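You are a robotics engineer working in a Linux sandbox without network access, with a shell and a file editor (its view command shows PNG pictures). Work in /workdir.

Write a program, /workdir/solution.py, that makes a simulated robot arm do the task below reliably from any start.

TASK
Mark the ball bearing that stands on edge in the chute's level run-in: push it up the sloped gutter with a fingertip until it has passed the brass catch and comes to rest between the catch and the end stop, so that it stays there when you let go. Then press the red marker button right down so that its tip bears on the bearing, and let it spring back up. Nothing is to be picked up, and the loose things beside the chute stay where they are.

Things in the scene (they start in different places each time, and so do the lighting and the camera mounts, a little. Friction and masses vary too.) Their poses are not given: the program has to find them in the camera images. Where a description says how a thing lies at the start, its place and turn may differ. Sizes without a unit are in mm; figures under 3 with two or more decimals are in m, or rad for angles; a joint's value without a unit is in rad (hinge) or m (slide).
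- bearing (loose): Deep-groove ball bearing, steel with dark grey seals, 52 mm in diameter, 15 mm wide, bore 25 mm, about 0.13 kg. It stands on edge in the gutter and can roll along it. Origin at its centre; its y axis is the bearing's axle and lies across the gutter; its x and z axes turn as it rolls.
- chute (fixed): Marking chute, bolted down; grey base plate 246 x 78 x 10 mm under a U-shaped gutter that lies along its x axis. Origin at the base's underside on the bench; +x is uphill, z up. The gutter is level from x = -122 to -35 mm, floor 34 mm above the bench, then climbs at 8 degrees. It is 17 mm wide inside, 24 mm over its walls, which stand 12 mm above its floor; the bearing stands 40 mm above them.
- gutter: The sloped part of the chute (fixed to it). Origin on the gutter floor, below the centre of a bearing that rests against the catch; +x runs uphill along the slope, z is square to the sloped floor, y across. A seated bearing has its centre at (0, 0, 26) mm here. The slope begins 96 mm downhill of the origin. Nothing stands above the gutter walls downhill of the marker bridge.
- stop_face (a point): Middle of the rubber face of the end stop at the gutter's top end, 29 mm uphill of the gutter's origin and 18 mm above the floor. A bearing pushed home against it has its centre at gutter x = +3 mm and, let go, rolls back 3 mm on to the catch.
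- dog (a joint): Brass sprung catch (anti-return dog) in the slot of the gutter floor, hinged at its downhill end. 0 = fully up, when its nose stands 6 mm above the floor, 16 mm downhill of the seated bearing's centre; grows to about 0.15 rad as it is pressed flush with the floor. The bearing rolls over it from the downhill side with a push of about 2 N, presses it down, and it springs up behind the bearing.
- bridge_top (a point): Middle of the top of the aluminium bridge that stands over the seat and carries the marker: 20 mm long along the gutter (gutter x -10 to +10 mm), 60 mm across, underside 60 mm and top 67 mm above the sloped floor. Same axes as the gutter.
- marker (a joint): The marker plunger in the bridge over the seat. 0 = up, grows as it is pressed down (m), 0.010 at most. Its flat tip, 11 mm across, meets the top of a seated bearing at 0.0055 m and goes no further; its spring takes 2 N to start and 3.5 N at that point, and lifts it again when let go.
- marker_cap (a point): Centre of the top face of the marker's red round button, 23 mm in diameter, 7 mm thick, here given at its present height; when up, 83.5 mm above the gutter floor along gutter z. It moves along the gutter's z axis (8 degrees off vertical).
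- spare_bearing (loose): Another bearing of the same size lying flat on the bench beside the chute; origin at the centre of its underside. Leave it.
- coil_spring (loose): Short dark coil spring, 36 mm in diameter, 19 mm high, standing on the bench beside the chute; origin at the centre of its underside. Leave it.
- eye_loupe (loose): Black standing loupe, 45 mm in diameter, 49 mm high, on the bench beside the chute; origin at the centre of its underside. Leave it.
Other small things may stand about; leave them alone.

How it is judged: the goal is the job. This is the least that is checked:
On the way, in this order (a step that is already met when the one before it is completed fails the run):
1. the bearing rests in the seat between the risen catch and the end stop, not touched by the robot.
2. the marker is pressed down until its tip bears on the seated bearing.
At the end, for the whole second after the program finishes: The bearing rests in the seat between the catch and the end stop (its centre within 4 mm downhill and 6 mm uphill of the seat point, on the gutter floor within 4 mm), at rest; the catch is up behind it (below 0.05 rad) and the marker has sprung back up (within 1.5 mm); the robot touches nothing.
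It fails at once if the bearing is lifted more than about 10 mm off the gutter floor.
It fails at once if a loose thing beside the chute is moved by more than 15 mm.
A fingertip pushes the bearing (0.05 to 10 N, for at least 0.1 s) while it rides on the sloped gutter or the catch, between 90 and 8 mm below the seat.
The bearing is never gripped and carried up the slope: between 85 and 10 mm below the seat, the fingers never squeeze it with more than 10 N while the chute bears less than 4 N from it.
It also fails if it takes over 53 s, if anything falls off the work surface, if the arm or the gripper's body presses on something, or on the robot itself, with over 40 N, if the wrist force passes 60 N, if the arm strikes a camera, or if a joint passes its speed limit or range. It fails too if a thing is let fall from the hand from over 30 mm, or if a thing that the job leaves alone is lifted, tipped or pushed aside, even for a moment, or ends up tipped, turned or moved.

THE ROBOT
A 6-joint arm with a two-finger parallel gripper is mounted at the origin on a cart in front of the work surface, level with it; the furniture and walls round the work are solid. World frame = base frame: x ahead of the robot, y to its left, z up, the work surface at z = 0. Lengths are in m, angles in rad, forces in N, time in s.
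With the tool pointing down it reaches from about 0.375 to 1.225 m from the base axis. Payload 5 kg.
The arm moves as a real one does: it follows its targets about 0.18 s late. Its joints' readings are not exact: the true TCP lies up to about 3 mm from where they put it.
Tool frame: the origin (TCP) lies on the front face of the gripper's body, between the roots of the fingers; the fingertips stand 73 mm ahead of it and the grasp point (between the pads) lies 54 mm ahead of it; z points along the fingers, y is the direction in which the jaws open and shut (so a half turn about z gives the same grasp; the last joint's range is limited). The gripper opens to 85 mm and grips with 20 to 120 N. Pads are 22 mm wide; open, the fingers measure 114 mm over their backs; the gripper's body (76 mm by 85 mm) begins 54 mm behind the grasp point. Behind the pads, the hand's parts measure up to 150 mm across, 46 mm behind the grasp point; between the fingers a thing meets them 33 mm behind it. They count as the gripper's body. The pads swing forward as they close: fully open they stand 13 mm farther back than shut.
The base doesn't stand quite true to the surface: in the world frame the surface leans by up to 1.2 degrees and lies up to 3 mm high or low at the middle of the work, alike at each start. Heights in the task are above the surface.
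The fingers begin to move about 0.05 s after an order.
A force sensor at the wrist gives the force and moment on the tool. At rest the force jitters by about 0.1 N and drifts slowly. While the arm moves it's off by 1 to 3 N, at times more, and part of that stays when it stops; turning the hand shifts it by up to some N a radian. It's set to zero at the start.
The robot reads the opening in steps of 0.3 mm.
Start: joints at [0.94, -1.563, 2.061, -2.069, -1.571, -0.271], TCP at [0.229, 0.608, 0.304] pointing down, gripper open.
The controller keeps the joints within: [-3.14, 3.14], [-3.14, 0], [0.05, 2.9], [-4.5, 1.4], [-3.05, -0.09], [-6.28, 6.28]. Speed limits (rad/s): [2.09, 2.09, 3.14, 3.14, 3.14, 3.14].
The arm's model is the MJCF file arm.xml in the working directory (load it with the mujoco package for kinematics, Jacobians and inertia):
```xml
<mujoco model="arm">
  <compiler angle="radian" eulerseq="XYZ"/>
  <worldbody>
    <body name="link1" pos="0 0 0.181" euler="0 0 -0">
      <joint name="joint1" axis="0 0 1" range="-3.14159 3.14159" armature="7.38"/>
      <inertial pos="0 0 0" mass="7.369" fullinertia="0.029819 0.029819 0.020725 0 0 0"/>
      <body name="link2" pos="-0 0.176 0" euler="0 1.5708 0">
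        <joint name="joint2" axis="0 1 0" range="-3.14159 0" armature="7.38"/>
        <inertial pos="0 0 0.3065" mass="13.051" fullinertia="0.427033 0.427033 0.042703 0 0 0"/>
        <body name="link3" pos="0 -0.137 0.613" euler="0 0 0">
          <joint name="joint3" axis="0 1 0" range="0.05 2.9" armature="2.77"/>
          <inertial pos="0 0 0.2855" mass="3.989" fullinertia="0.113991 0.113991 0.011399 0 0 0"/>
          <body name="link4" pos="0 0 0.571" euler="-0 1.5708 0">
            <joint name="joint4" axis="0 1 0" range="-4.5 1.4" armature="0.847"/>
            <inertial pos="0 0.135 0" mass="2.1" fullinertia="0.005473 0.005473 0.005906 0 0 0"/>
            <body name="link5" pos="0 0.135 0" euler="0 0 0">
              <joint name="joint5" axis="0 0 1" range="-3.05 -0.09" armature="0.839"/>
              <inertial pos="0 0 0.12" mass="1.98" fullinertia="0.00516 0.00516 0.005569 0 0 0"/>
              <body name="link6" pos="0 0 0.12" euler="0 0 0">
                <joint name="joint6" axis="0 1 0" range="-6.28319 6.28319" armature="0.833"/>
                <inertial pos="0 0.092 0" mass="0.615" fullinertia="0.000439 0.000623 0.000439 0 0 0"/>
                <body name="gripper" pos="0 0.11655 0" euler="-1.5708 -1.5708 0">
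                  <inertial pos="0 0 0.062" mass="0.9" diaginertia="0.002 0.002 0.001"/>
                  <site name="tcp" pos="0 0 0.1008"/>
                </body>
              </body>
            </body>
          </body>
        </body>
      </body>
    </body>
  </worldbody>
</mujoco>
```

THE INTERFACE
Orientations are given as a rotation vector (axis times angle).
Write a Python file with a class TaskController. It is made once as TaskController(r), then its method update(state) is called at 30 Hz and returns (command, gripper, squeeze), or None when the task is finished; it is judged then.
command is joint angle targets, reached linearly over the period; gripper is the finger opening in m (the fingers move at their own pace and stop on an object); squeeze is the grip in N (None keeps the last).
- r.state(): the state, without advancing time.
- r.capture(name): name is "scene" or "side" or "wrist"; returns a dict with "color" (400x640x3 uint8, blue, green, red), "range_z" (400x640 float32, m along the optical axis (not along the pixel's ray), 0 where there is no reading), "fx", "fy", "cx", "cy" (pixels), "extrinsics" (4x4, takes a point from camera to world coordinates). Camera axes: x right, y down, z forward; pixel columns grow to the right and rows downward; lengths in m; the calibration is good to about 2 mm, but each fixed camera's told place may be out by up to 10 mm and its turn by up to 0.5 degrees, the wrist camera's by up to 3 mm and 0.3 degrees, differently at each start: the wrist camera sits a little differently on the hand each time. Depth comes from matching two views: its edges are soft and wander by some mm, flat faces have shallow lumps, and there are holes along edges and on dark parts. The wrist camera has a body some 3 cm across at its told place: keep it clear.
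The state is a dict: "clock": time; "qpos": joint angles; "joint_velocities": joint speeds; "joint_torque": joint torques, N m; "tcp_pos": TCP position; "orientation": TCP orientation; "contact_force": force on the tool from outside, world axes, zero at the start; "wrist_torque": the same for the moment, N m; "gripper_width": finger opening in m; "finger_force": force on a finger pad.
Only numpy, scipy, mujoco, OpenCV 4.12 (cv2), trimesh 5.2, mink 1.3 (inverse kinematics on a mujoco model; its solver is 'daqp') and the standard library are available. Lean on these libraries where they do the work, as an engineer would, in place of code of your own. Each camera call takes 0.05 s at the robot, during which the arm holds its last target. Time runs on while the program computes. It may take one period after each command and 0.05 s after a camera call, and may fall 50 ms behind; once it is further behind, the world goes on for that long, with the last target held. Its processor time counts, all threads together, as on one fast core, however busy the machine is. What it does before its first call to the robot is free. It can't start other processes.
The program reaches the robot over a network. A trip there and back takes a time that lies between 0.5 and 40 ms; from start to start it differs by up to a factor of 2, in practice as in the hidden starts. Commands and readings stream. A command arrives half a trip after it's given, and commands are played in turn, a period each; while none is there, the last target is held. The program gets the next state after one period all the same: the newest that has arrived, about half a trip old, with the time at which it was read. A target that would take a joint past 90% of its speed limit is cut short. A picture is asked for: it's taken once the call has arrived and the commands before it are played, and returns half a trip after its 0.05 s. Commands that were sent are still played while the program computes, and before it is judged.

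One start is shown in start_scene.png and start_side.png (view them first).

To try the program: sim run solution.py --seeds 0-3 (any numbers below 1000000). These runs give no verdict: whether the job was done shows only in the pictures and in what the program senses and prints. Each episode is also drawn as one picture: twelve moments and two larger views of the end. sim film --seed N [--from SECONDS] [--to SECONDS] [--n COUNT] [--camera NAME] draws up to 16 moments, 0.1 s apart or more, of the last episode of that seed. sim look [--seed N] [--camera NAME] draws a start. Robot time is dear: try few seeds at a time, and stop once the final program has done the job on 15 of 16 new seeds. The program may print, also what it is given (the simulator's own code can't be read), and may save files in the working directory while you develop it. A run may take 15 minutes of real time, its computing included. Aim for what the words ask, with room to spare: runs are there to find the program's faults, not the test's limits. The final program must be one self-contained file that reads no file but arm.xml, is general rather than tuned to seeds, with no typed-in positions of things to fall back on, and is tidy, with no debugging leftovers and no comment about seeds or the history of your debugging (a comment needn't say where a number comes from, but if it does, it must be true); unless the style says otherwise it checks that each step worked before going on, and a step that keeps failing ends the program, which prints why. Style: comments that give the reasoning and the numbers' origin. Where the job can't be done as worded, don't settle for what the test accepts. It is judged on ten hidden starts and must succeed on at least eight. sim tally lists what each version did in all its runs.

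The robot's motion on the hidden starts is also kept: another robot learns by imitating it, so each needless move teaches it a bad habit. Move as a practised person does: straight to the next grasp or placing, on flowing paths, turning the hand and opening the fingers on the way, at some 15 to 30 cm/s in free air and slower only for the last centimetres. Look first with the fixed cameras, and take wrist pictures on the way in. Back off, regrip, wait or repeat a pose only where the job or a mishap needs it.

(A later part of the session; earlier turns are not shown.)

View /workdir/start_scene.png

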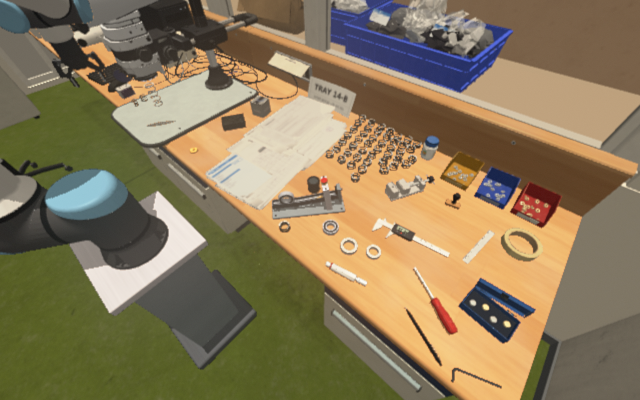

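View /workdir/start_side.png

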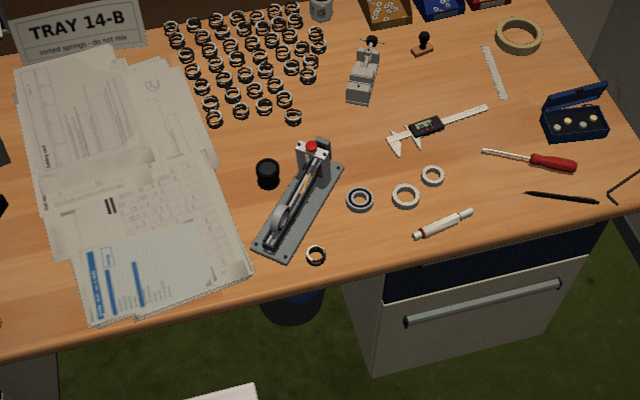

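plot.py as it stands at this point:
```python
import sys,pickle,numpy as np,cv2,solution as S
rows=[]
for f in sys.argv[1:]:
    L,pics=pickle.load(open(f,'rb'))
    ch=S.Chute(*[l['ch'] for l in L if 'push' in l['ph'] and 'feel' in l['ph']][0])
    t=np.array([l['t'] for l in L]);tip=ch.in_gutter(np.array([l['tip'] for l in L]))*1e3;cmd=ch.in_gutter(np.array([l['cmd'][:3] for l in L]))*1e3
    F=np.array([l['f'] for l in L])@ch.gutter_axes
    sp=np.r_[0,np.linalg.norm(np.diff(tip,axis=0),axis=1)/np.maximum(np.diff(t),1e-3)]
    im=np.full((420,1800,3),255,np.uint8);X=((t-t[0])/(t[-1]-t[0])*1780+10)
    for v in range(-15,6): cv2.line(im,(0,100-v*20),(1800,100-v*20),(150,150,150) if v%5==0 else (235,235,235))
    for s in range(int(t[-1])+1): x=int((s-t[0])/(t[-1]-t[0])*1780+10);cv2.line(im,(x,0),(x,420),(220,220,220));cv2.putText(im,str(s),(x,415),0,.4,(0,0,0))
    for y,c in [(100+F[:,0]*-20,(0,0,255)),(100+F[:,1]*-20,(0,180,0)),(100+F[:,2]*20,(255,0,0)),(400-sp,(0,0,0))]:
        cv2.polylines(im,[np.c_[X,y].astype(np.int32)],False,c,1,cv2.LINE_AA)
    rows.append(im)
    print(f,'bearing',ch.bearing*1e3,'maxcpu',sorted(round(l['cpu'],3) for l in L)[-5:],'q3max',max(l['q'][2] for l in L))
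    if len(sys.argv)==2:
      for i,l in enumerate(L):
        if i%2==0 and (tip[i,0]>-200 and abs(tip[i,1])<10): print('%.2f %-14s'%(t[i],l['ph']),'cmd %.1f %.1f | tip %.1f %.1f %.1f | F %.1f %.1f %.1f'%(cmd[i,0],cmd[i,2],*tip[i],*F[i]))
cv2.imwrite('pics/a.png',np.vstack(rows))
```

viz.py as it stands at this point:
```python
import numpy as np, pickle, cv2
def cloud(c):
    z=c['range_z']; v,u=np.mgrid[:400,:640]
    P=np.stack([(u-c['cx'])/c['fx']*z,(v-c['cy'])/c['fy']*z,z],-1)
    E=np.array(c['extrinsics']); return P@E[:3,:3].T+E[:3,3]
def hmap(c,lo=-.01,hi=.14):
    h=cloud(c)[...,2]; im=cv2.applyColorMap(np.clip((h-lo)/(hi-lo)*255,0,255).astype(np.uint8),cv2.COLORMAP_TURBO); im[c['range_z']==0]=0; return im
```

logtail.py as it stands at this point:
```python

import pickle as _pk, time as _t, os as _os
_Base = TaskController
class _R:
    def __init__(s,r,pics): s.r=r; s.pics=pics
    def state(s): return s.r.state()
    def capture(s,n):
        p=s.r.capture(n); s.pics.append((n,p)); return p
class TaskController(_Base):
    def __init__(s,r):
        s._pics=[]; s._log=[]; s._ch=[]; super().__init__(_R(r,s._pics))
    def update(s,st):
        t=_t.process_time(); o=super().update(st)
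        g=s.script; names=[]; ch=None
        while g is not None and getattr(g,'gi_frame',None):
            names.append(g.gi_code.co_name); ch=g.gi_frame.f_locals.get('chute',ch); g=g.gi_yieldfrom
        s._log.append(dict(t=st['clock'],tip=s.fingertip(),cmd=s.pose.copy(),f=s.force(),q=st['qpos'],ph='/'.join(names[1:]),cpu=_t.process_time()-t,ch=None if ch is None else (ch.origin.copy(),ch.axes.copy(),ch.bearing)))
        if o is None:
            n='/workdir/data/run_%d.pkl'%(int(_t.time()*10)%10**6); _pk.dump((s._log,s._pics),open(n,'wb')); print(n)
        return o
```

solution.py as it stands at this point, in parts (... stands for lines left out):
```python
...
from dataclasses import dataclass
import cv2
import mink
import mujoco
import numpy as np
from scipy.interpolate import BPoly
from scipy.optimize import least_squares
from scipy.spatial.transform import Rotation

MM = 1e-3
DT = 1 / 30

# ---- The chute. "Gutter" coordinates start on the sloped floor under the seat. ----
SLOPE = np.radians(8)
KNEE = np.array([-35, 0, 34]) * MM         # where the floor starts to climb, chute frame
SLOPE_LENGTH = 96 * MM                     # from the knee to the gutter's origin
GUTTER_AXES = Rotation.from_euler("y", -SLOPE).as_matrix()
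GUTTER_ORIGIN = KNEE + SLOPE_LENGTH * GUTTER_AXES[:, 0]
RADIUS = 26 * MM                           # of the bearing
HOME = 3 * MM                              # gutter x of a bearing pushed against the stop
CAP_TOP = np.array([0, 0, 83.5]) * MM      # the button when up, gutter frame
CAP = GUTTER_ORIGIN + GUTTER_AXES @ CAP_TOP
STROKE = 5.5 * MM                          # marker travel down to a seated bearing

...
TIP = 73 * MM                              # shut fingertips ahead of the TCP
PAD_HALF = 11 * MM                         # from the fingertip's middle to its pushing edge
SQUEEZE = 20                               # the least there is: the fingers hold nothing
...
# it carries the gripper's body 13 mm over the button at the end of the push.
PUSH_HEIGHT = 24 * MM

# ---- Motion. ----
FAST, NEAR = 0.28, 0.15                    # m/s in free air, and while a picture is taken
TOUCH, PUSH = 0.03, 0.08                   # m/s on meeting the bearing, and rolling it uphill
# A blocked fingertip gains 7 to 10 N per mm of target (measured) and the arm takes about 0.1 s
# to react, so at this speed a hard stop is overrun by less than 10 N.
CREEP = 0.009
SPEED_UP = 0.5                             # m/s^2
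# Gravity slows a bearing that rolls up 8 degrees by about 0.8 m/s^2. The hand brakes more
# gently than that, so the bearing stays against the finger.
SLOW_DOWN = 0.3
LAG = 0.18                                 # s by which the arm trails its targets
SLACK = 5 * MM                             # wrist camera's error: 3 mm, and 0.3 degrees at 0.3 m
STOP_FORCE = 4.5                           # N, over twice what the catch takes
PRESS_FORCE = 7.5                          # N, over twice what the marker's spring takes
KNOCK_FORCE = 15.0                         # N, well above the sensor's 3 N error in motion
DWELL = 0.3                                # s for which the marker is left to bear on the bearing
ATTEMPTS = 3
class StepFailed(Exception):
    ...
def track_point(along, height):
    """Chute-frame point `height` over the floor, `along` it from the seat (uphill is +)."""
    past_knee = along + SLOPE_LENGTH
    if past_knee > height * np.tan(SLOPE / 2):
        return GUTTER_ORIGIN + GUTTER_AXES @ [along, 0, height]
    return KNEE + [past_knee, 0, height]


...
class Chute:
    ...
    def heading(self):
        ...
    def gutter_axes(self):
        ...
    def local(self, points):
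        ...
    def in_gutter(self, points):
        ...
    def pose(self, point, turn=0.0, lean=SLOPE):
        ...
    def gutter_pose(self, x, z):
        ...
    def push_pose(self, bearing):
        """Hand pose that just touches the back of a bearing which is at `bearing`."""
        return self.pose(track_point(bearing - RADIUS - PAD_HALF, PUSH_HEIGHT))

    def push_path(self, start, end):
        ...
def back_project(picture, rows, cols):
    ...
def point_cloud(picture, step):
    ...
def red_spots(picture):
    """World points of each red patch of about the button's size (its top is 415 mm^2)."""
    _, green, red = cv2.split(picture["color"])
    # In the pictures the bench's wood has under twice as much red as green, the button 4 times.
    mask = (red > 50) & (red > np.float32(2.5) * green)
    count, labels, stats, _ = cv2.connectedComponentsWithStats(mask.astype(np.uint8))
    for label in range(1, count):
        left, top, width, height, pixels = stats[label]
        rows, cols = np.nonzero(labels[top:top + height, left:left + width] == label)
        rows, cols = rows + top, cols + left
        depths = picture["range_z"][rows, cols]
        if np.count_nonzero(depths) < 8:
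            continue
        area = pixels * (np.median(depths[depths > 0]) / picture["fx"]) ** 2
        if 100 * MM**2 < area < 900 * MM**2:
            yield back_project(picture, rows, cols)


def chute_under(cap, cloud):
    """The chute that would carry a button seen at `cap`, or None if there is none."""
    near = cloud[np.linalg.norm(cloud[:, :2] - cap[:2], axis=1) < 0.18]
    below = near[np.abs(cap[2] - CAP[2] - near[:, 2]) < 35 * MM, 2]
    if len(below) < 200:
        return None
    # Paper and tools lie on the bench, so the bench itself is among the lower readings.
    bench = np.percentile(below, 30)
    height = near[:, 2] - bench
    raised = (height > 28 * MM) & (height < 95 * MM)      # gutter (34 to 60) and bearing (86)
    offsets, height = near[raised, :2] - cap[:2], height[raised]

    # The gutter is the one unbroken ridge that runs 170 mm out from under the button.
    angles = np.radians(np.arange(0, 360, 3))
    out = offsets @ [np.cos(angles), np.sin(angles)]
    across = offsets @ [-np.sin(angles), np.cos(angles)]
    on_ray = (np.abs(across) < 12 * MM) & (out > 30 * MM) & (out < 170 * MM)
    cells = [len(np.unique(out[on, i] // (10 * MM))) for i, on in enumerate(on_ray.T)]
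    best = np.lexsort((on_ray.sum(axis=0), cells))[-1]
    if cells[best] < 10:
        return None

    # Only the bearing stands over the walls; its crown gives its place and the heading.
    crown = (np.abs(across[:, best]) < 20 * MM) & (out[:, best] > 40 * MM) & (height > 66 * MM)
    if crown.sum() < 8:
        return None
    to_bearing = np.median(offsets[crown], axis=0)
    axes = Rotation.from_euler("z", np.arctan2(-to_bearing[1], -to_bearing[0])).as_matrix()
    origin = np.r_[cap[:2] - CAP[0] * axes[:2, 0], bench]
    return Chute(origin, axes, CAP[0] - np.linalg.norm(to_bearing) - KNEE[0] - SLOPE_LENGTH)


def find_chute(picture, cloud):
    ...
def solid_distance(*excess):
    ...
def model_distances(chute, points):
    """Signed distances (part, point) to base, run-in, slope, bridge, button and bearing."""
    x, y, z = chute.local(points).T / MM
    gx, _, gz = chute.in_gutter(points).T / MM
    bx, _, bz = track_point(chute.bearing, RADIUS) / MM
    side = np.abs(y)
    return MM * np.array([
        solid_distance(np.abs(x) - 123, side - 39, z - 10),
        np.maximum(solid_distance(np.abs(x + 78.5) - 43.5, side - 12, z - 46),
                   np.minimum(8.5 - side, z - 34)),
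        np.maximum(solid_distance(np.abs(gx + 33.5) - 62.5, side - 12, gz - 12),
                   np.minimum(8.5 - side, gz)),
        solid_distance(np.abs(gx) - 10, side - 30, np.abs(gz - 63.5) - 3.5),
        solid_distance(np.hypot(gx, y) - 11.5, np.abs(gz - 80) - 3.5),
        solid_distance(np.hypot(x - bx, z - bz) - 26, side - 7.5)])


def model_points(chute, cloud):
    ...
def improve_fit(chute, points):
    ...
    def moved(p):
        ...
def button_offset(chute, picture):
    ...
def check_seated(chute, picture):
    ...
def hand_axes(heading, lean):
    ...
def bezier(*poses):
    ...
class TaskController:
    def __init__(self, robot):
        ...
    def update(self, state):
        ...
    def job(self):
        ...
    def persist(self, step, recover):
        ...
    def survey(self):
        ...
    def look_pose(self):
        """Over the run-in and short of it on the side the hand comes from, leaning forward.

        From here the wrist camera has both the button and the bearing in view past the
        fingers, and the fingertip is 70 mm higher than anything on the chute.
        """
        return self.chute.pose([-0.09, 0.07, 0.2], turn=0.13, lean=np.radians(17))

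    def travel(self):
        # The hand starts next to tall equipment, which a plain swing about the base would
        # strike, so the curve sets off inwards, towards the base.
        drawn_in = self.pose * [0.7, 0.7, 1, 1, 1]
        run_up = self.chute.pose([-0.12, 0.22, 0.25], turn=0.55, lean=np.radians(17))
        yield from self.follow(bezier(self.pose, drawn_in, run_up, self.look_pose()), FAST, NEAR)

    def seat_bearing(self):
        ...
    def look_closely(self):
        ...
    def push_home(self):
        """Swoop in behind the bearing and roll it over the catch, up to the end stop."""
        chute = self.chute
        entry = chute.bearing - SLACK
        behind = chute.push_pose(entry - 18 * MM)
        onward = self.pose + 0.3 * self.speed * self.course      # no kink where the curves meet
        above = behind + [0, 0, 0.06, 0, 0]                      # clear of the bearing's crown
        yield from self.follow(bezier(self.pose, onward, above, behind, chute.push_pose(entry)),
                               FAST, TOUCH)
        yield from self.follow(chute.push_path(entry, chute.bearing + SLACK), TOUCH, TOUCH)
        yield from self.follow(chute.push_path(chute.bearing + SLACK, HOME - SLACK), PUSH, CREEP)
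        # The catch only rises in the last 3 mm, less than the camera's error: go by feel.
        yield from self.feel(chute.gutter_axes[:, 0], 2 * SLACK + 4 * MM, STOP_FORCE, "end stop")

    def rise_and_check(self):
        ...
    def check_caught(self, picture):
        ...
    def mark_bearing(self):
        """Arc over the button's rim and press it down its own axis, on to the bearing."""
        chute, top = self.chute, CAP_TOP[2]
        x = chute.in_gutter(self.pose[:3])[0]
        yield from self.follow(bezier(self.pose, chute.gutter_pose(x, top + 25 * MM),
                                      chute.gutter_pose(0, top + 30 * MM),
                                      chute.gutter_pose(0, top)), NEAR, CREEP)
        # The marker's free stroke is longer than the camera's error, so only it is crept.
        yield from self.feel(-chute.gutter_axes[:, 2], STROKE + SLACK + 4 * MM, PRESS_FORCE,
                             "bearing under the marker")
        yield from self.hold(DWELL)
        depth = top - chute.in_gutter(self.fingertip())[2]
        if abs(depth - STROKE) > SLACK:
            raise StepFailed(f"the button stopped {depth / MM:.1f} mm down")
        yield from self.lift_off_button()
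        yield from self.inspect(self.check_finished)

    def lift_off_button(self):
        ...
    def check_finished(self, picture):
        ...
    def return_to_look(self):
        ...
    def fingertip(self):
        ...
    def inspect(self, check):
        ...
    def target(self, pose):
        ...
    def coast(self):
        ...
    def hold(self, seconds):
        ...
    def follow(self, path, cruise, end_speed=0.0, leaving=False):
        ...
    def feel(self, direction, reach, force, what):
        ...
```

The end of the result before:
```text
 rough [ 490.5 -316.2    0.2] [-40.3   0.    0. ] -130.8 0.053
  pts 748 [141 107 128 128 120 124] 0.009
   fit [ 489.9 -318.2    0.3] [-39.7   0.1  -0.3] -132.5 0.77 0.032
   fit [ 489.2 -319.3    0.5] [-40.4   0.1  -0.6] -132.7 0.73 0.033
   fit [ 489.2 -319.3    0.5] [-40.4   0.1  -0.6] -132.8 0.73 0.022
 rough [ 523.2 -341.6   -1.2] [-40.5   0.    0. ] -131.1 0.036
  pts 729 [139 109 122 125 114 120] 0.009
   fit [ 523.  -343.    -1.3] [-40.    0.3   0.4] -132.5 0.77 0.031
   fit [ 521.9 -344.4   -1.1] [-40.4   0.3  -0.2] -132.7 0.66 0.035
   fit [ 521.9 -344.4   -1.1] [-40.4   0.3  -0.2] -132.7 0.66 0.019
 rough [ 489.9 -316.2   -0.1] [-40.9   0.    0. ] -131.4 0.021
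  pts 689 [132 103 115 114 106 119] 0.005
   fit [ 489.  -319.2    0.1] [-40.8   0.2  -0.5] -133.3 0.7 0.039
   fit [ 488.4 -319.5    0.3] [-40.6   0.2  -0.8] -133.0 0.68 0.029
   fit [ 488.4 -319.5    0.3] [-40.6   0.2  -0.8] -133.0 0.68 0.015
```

```bash
cd /workdir; python - <<'E'
s=open('solution.py').read()
s=s.replace('''    past_knee = along + SLOPE_LENGTH
    if past_knee > height * np.tan(SLOPE / 2):
        return GUTTER_ORIGIN + GUTTER_AXES @ [along, 0, height]
    return KNEE + [past_knee, 0, height]
''','''    point = GUTTER_ORIGIN + GUTTER_AXES @ [along, 0, height]
    point[2] = max(point[2], KNEE[2] + height)      # the level run-in
    return point
''')
s=s.replace('''    return Chute(origin, axes, CAP[0] - np.linalg.norm(to_bearing) - KNEE[0] - SLOPE_LENGTH)
''','''    from_seat = CAP[0] - np.linalg.norm(to_bearing) - track_point(0, RADIUS)[0]
    return Chute(origin, axes, from_seat / np.cos(SLOPE))
''')
s=s.replace('''SLOPE_LENGTH = 96 * MM                     # from the knee to the gutter's origin
''','').replace("KNEE + SLOPE_LENGTH * GUTTER_AXES[:, 0]","KNEE + 96 * MM * GUTTER_AXES[:, 0]")
open('solution.py','w').write(s)
s=open('logtail.py').read()
s=s.replace("; ch=g.gi_frame.f_locals.get('chute',ch)","").replace("ch=None\n","ch=s.chute\n")
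open('logtail.py','w').write(s)
E
cat > summ.py <<'E'
import sys,pickle,numpy as np,solution as S
np.set_printoptions(precision=1,suppress=True,linewidth=200)
for f in sys.argv[1:]:
    L,pics=pickle.load(open(f,'rb'))
    P=[l for l in L if 'push_home/feel' in l['ph']];M=[l for l in L if 'mark_bearing/hold' in l['ph']]
    c1=S.Chute(*P[0]['ch']);c2=S.Chute(*M[0]['ch']);w=[p for n,p in pics if n=='wrist']
    def rim(p):
        x,y,z=c2.in_gutter(S.point_cloud(p,2)).T*1e3;m=(abs(y)<5)&(x>12)&(x<23)&(z>32)&(z<52)
        return '%d/%.1f'%(m.sum(),np.median(x[m]-np.sqrt(26**2-(z[m]-26)**2)))
    F=lambda key:max(np.linalg.norm(l['f']) for l in L if key in l['ph'])
    sp=max(S.red_spots(w[0]),key=len).mean(0);E=np.linalg.inv(w[0]['extrinsics']);q=E[:3,:3]@sp+E[:3,3]
    print(f[-10:-4],'hd %.0f b %.0f'%(np.degrees(c1.heading),c1.bearing*1e3),'cappx',q[:2]/q[2]*353+[319,200],'stop %.1f'%(c1.in_gutter(P[-1]['tip'])[0]*1e3+34),'shift',(c2.origin-c1.origin)@c1.gutter_axes*1e3,'depth %.1f'%(83.5-c2.in_gutter(M[-1]['tip'])[2]*1e3),'rim',rim(w[1]),rim(w[-1]),'up %.1f'%(S.button_offset(c2,w[-1])[2]*1e3),'F %.1f %.1f hold %.1f'%(F('rise'),F('mark'),np.linalg.norm(M[-1]['f'])),'q3 %.2f'%max(l['q'][2] for l in L),'np',len(pics),'T %.1f'%L[-1]['t'])
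E
rm data/run_*; cat solution.py logtail.py > dev.py; sim run dev.py --seeds 5-7; python plot.py data/run_*; python summ.py data/run_*
```

View /workdir/pics/a.png

```text
seed 5: stopped at 0.07 s: the program stopped with an error, or used up its computing time (0.07 s)
  peaks (forces smoothed over 0.04 s; joint_speed as a share of its limit): {'wrist_N': 0.03, 'joint_speed': 0.0}
  printed:
    Traceback (most recent call last):
      File "/workdir/dev.py", line 508, in update
        s._log.append(dict(t=st['clock'],tip=s.fingertip(),cmd=s.pose.copy(),f=s.force(),q=st['qpos'],ph='/'.join(names[1:]),cpu=_t.process_time()-t,ch=None if ch is None else (ch.origin.copy(),ch.axes.copy(),ch.bearing)))
                                                                               ^^^^^^^
    AttributeError: 'TaskController' object has no attribute 'force'
seed 6: stopped at 0.07 s: the program stopped with an error, or used up its computing time (0.07 s)
  peaks (forces smoothed over 0.04 s; joint_speed as a share of its limit): {'wrist_N': 0.03, 'joint_speed': 0.0}
  printed:
    Traceback (most recent call last):
      File "/workdir/dev.py", line 508, in update
        s._log.append(dict(t=st['clock'],tip=s.fingertip(),cmd=s.pose.copy(),f=s.force(),q=st['qpos'],ph='/'.join(names[1:]),cpu=_t.process_time()-t,ch=None if ch is None else (ch.origin.copy(),ch.axes.copy(),ch.bearing)))
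                                                                               ^^^^^^^
    AttributeError: 'TaskController' object has no attribute 'force'
seed 7: stopped at 0.07 s: the program stopped with an error, or used up its computing time (0.07 s)
  peaks (forces smoothed over 0.04 s; joint_speed as a share of its limit): {'wrist_N': 0.03, 'joint_speed': 0.0}
  printed:
    Traceback (most recent call last):
      File "/workdir/dev.py", line 508, in update
        s._log.append(dict(t=st['clock'],tip=s.fingertip(),cmd=s.pose.copy(),f=s.force(),q=st['qpos'],ph='/'.join(names[1:]),cpu=_t.process_time()-t,ch=None if ch is None else (ch.origin.copy(),ch.axes.copy(),ch.bearing)))
                                                                               ^^^^^^^
    AttributeError: 'TaskController' object has no attribute 'force'
3 run
Traceback (most recent call last):
  File "/workdir/plot.py", line 4, in <module>
    L,pics=pickle.load(open(f,'rb'))
                       ~~~~^^^^^^^^
FileNotFoundError: [Errno 2] No such file or directory: 'data/run_*'
Traceback (most recent call last):
  File "/workdir/summ.py", line 4, in <module>
    L,pics=pickle.load(open(f,'rb'))
                       ~~~~^^^^^^^^
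FileNotFoundError: [Errno 2] No such file or directory: 'data/run_*'
```

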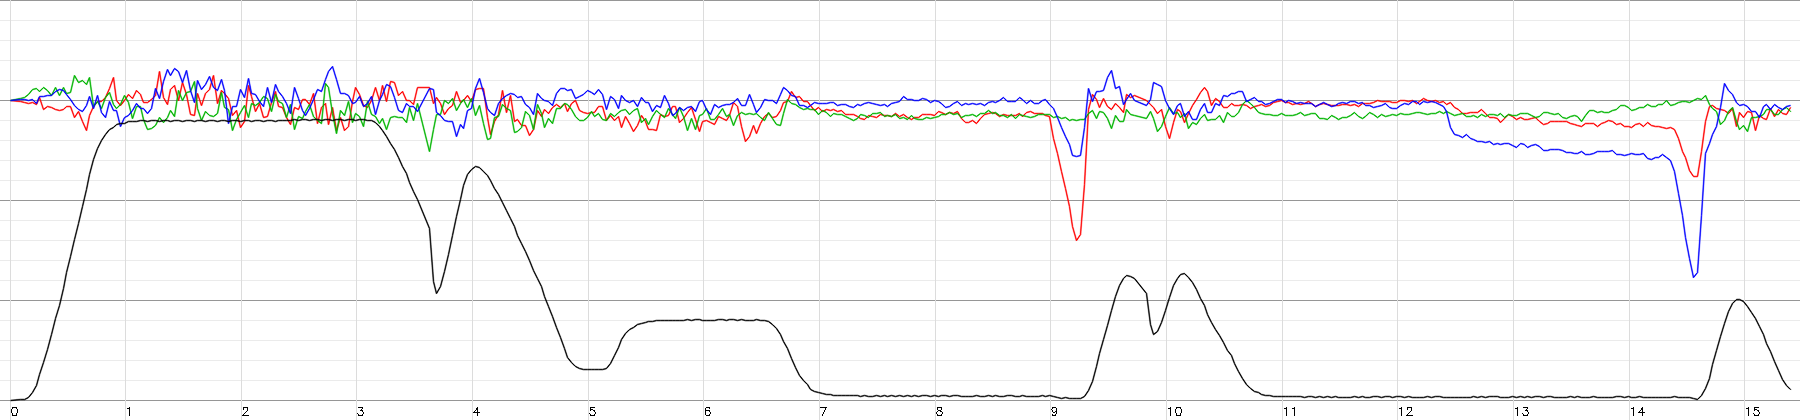

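```bash
cd /workdir; sed -i "s/f=s.force()/f=np.array(st['contact_force'])/" logtail.py; cat solution.py logtail.py > dev.py; sim run dev.py --seeds 5-7; python plot.py data/run_*; python summ.py data/run_*
```

View /workdir/pics/a.png

```text
seed 5: ran (11.96 s)
  peaks (forces smoothed over 0.04 s; joint_speed as a share of its limit): {'wrist_N': 17.84, 'joint_speed': 0.44}
  printed:
    Done: the bearing is seated and marked, and the marker is up again.
    /workdir/data/run_216506.pkl
seed 6: ran (12.19 s)
  peaks (forces smoothed over 0.04 s; joint_speed as a share of its limit): {'wrist_N': 17.35, 'joint_speed': 0.42}
  printed:
    Done: the bearing is seated and marked, and the marker is up again.
    /workdir/data/run_216519.pkl
seed 7: ran (12.59 s)
  peaks (forces smoothed over 0.04 s; joint_speed as a share of its limit): {'wrist_N': 15.58, 'joint_speed': 0.39}
  printed:
    Done: the bearing is seated and marked, and the marker is up again.
    /workdir/data/run_216537.pkl
seed 5 drawn, picture: /workdir/pics/film_16_5.png
seed 6 drawn, picture: /workdir/pics/film_16_6.png
seed 7 drawn, picture: /workdir/pics/film_16_7.png
3 run
data/run_216506.pkl bearing -152.79580201962997 maxcpu [0.034, 0.042, 0.047, 0.073, 0.083] q3max 2.6977249102054266
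data/run_216519.pkl bearing -114.06828790025735 maxcpu [0.038, 0.047, 0.064, 0.087, 0.092] q3max 2.6222633707731124
data/run_216537.pkl bearing -141.96979042630355 maxcpu [0.037, 0.045, 0.074, 0.087, 0.095] q3max 2.553660557319939
216506 hd -35 b -153 cappx [536.6  52.3] stop -3.7 shift [-1.2  0.6 -0.9] depth 5.0 rim 156/-0.5 77/-0.9 up -0.1 F 9.0 19.0 hold 9.0 q3 2.70 np 4 T 10.6
216519 hd -33 b -114 cappx [537.6  64.9] stop -1.0 shift [-0.8  0.4 -0.5] depth 8.6 rim 160/-0.3 82/-0.6 up -0.0 F 10.5 18.3 hold 8.0 q3 2.62 np 4 T 10.8
216537 hd -37 b -142 cappx [540.5  51.7] stop -1.0 shift [-0.9  0.7 -1. ] depth 7.1 rim 160/-0.3 81/-0.1 up 0.1 F 11.1 17.0 hold 7.3 q3 2.55 np 4 T 11.2
```

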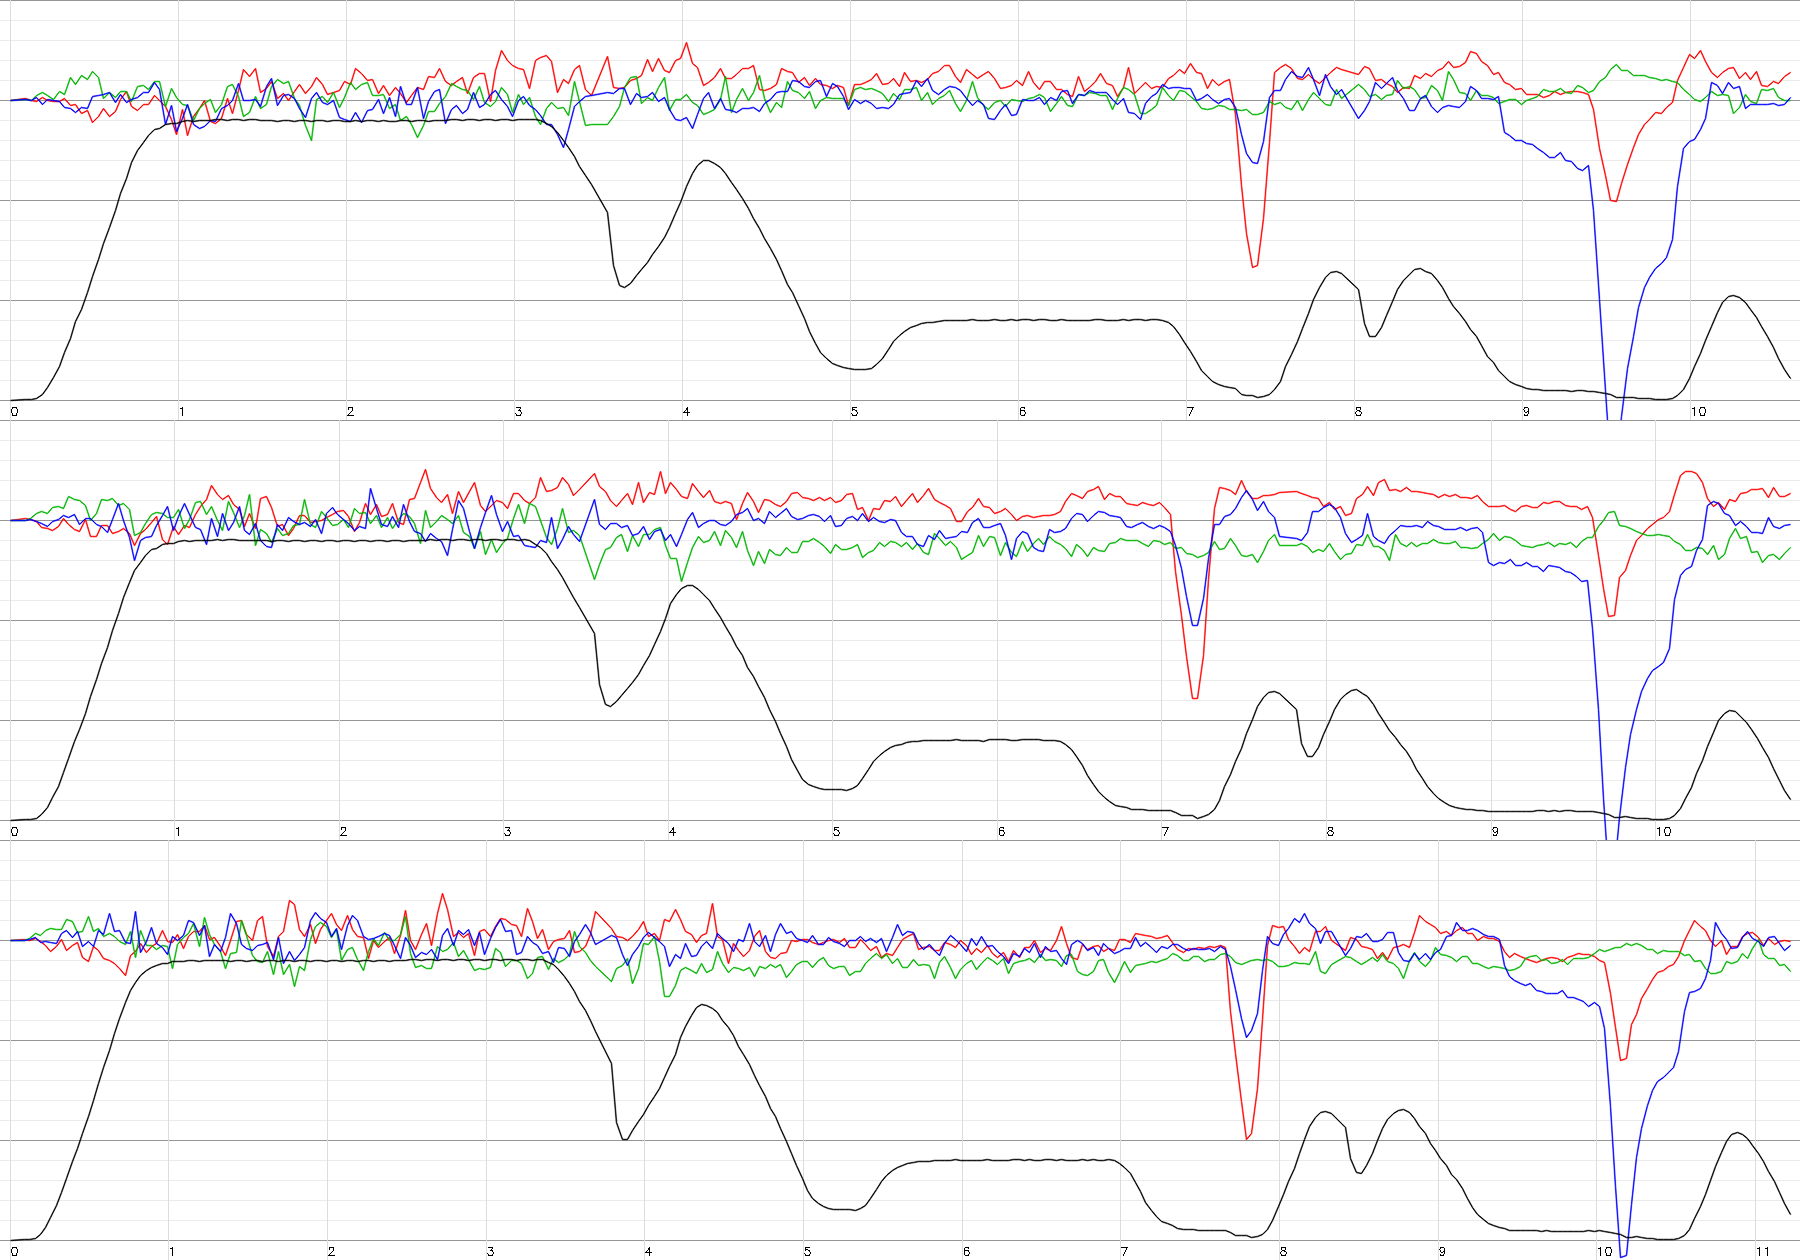

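```bash
cd /workdir; sim film --seed 5 --from 5.6 --to 11.6 --n 16 --camera wrist; python -c "
from viz import *
import glob
cv2.imwrite('pics/a.png',np.vstack([np.hstack([p['color'] for n,p in pickle.load(open(f,'rb'))[1][1:]]) for f in sorted(glob.glob('data/run_*'))]))"; ls -t pics | head -3
```

View /workdir/pics/a.png

View /workdir/pics/film_16_5.png

```text
picture: /workdir/pics/part_0_5.png
a.png
part_0_5.png
film_16_7.png
```

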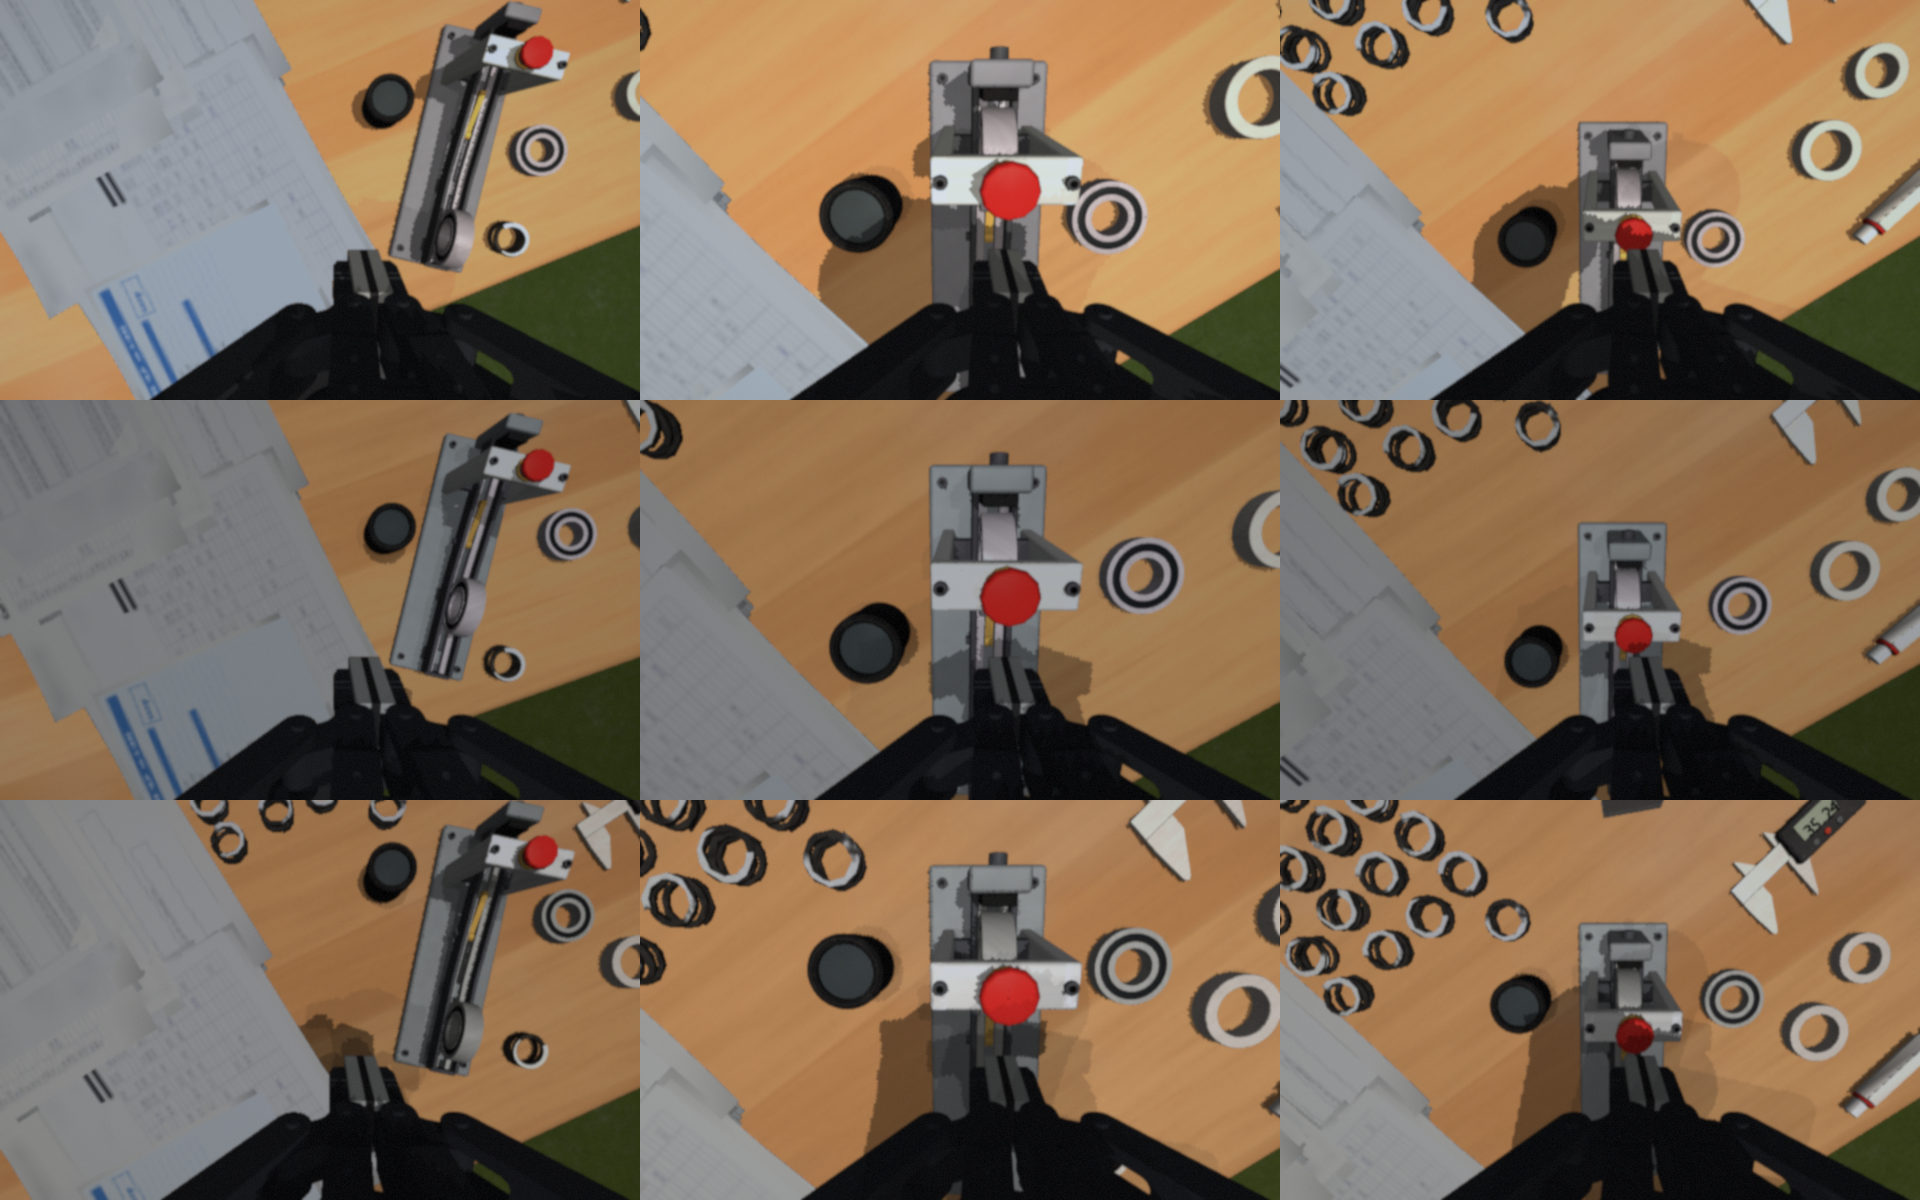

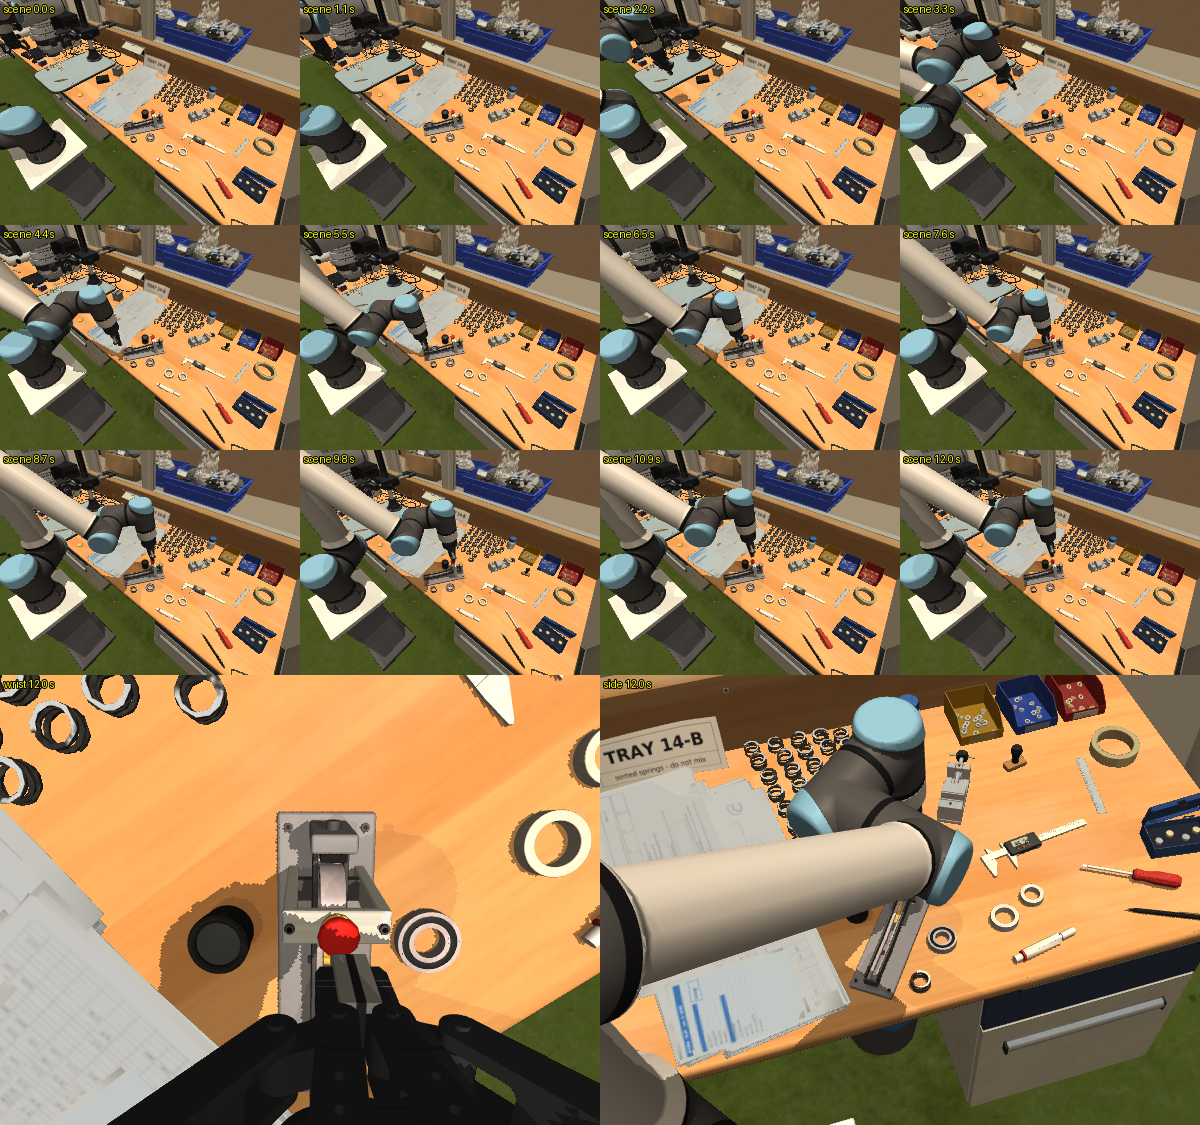

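View /workdir/pics/part_0_5.png

```bash
cd /workdir; python -c "
from viz import *
import glob,solution as S
np.set_printoptions(precision=1,suppress=True)
for f in sorted(glob.glob('data/run_*')):
    L,P=pickle.load(open(f,'rb'))
    for n,p in P[1:]:
        b,g,r=p['color'].astype(float).transpose(2,0,1);m=(r>30)&(r>2.5*g)&(cloud(p)[...,2]>.11)&(p['range_z']>0)
        wood=(cloud(p)[...,2]<.004)&(p['range_z']>0)&(r>1.3*g)&(r>30)
        print(np.percentile(r[m],[5,50]),np.percentile((r/np.maximum(g,1))[m],[20,50]),np.percentile((r/np.maximum(g,1))[wood],[50,99]))
    c=S.Chute(*[l for l in L if 'feel' in l['ph']][0]['ch'])
    bx=S.track_point(c.bearing,.026)
    for l in [l for l in L if 'push_home' in l['ph']][10:40:3]:
        t=c.local(l['tip']);e=t+.011*S.GUTTER_AXES[:,0]; print('  ',t*1e3,'gap %.1f'%((np.hypot(*(e-bx)[[0,2]])-.026)*1e3))
"
```

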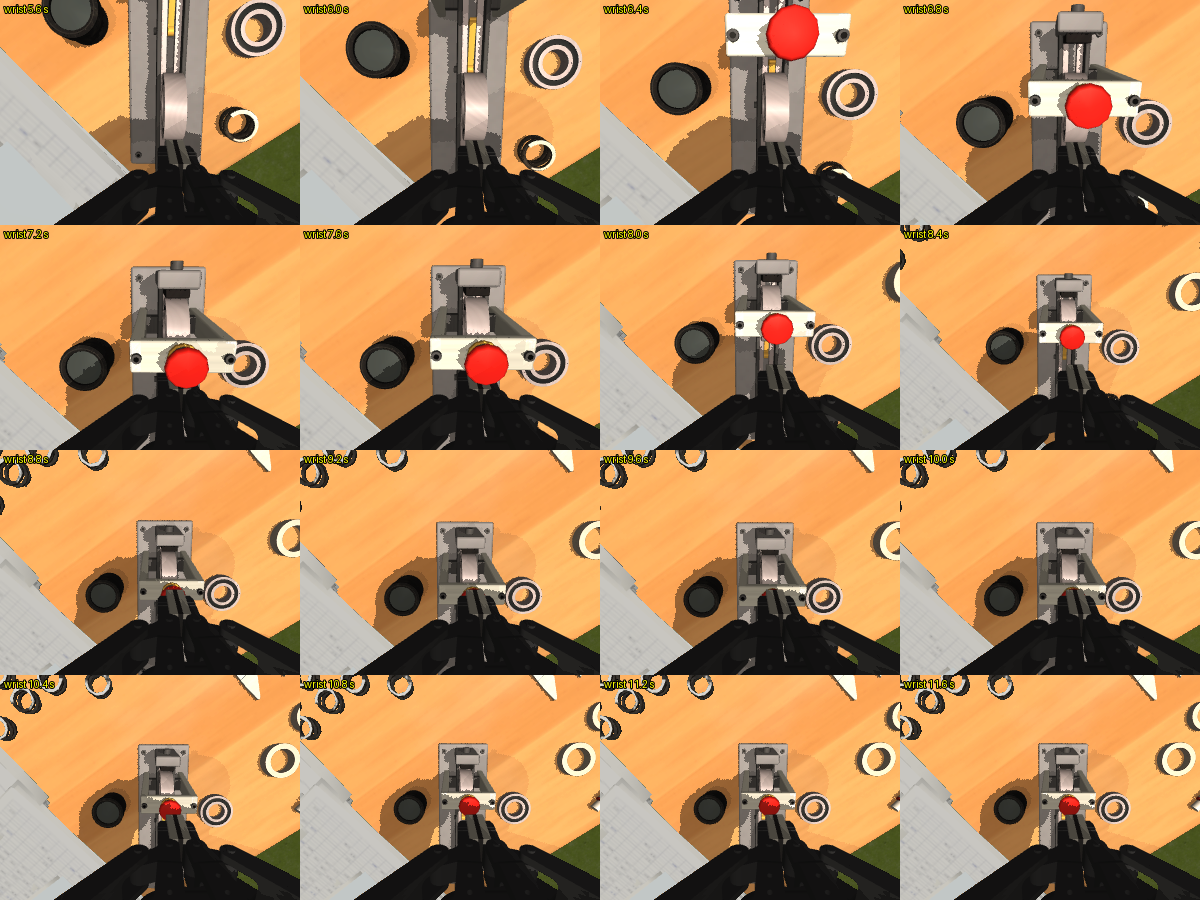

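```text
[112. 189.] [3.7 4.2] [1.4 1.4]
[161. 210.] [3.8 4.5] [1.4 1.4]
[ 97. 108.] [4.3 5. ] [1.4 1.4]
   [-99.3  27.2 177.2] gap 92.9
   [-109.3   16.6  159. ] gap 74.6
   [-120.3    9.6  139.4] gap 56.2
   [-130.     5.2  120.3] gap 40.4
   [-137.2    2.7  102.8] gap 28.4
   [-141.7    1.2   87.4] gap 20.1
   [-143.     0.5   74.7] gap 14.7
   [-141.6    0.2   65.4] gap 10.5
   [-138.3    0.1   60.7] gap 6.7
   [-135.1    0.    58.9] gap 3.3
[ 94.8 152. ] [4.2 4.9] [1.4 1.4]
[128. 162.] [4.3 4.9] [1.4 1.4]
[ 96. 149.] [4.6 5.2] [1.3 1.4]
   [-87.2  30.  177. ] gap 94.2
   [-92.   18.6 157.7] gap 76.2
   [-97.7  10.8 136.8] gap 57.9
   [-102.5    5.9  116.9] gap 42.1
   [-105.7    3.    99. ] gap 29.7
   [-106.8    1.3   83.8] gap 20.9
   [-105.9    0.6   71.7] gap 14.7
   [-102.9    0.2   63.7] gap 9.9
   [-99.6   0.1  60. ] gap 6.2
   [-96.5   0.   58.6] gap 3.1
[ 84. 167.] [4.  4.8] [1.4 1.4]
[134.1 191. ] [4.  4.8] [1.4 1.4]
[70. 91.] [4.7 5.4] [1.4 1.4]
   [-95.4  31.8 172.2] gap 87.8
   [-104.4   20.1  154.5] gap 70.5
   [-114.2   11.9  135.2] gap 53.1
   [-122.7    6.7  116.6] gap 38.4
   [-128.9    3.5   99.4] gap 27.1
   [-132.2    1.6   84.5] gap 19.4
   [-132.7    0.7   72.3] gap 14.1
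   [-130.4    0.3   64. ] gap 9.8
   [-127.2    0.1   60.1] gap 6.2
   [-124.2    0.    58.7] gap 3.1
```

```bash
cd /workdir; python - <<'E'
s=open('solution.py').read()
def rep(a,b):
    global s
    assert s.count(a)==1,a
    s=s.replace(a,b)
rep("[-0.09, 0.07, 0.2]","[-0.083, 0.068, 0.2]")
rep("[-0.12, 0.22, 0.25]","[-0.115, 0.22, 0.25]")
rep("(red > 50)","(red > 30)")
rep("the bench's wood has under twice as much red as green, the button 4 times.","the bench has 1.4 times as much red as green, the button 4 to 5 times.")
rep("is overrun by less than 10 N.\nCREEP = 0.009\n","is overrun by only about 10 N.\nCREEP = 0.009\nOVERRUN = 5 * MM                           # target travel past a stop, ample for it to be felt\n")
rep("2 * SLACK + 4 * MM","2 * SLACK + OVERRUN")
rep("STROKE + SLACK + 4 * MM","STROKE + SLACK + OVERRUN")
rep('''        if abs(depth - STROKE) > SLACK:
            raise StepFailed(f"the button stopped {depth / MM:.1f} mm down")''','''        if depth < STROKE - SLACK:
            raise StepFailed(f"the button stopped only {depth / MM:.1f} mm down")''')
rep('''    """Signed distances (part, point) to base, run-in, slope, bridge, button and bearing."""
''','''    """Signed distances (part, point) to base, run-in, slope, bridge, button and bearing.

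    The figures are the parts' middles and half sizes in mm; the gutter is a bar less its slot.
    """
''')
rep('''        return self.pose(track_point(bearing - RADIUS''','''        return self.pose(track_point(bearing - RADIUS''')
rep('''        chute, top = self.chute, CAP_TOP[2]
        x = chute.in_gutter(self.pose[:3])[0]
''','''        chute, top = self.chute, CAP_TOP[2]
        x = chute.in_gutter(self.pose[:3])[0]
        # These control points carry the fingertip some 15 mm over the rim.
''')
rep('''        # The marker's free stroke is longer than the camera's error, so only it is crept.''','''        # The marker's stroke exceeds the camera's error, so creeping can start at the button.''')
open('solution.py','w').write(s)
E
cat solution.py > dev.py; cat >> dev.py <<'E'
_B=TaskController
class TaskController(_B):
    n=0
    def push_home(s):
        global HOME
        s.n+=1; HOME=-0.04 if s.n==1 else 0.003
        try: yield from super().push_home()
        except StepFailed as e:
            print('injected, swallowed:',e)
            if s.n>1: raise
E
sim run dev.py --seeds 8-8
```

```text
seed 8: ran (20.58 s)
  peaks (forces smoothed over 0.04 s; joint_speed as a share of its limit): {'wrist_N': 18.1, 'joint_speed': 0.47}
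  printed:
    injected, swallowed: no end stop was felt
    seat_bearing, attempt 1: the bearing is not in the seat
    Done: the bearing is seated and marked, and the marker is up again.
seed 8 drawn, picture: /workdir/pics/film_17_8.png
1 run
```

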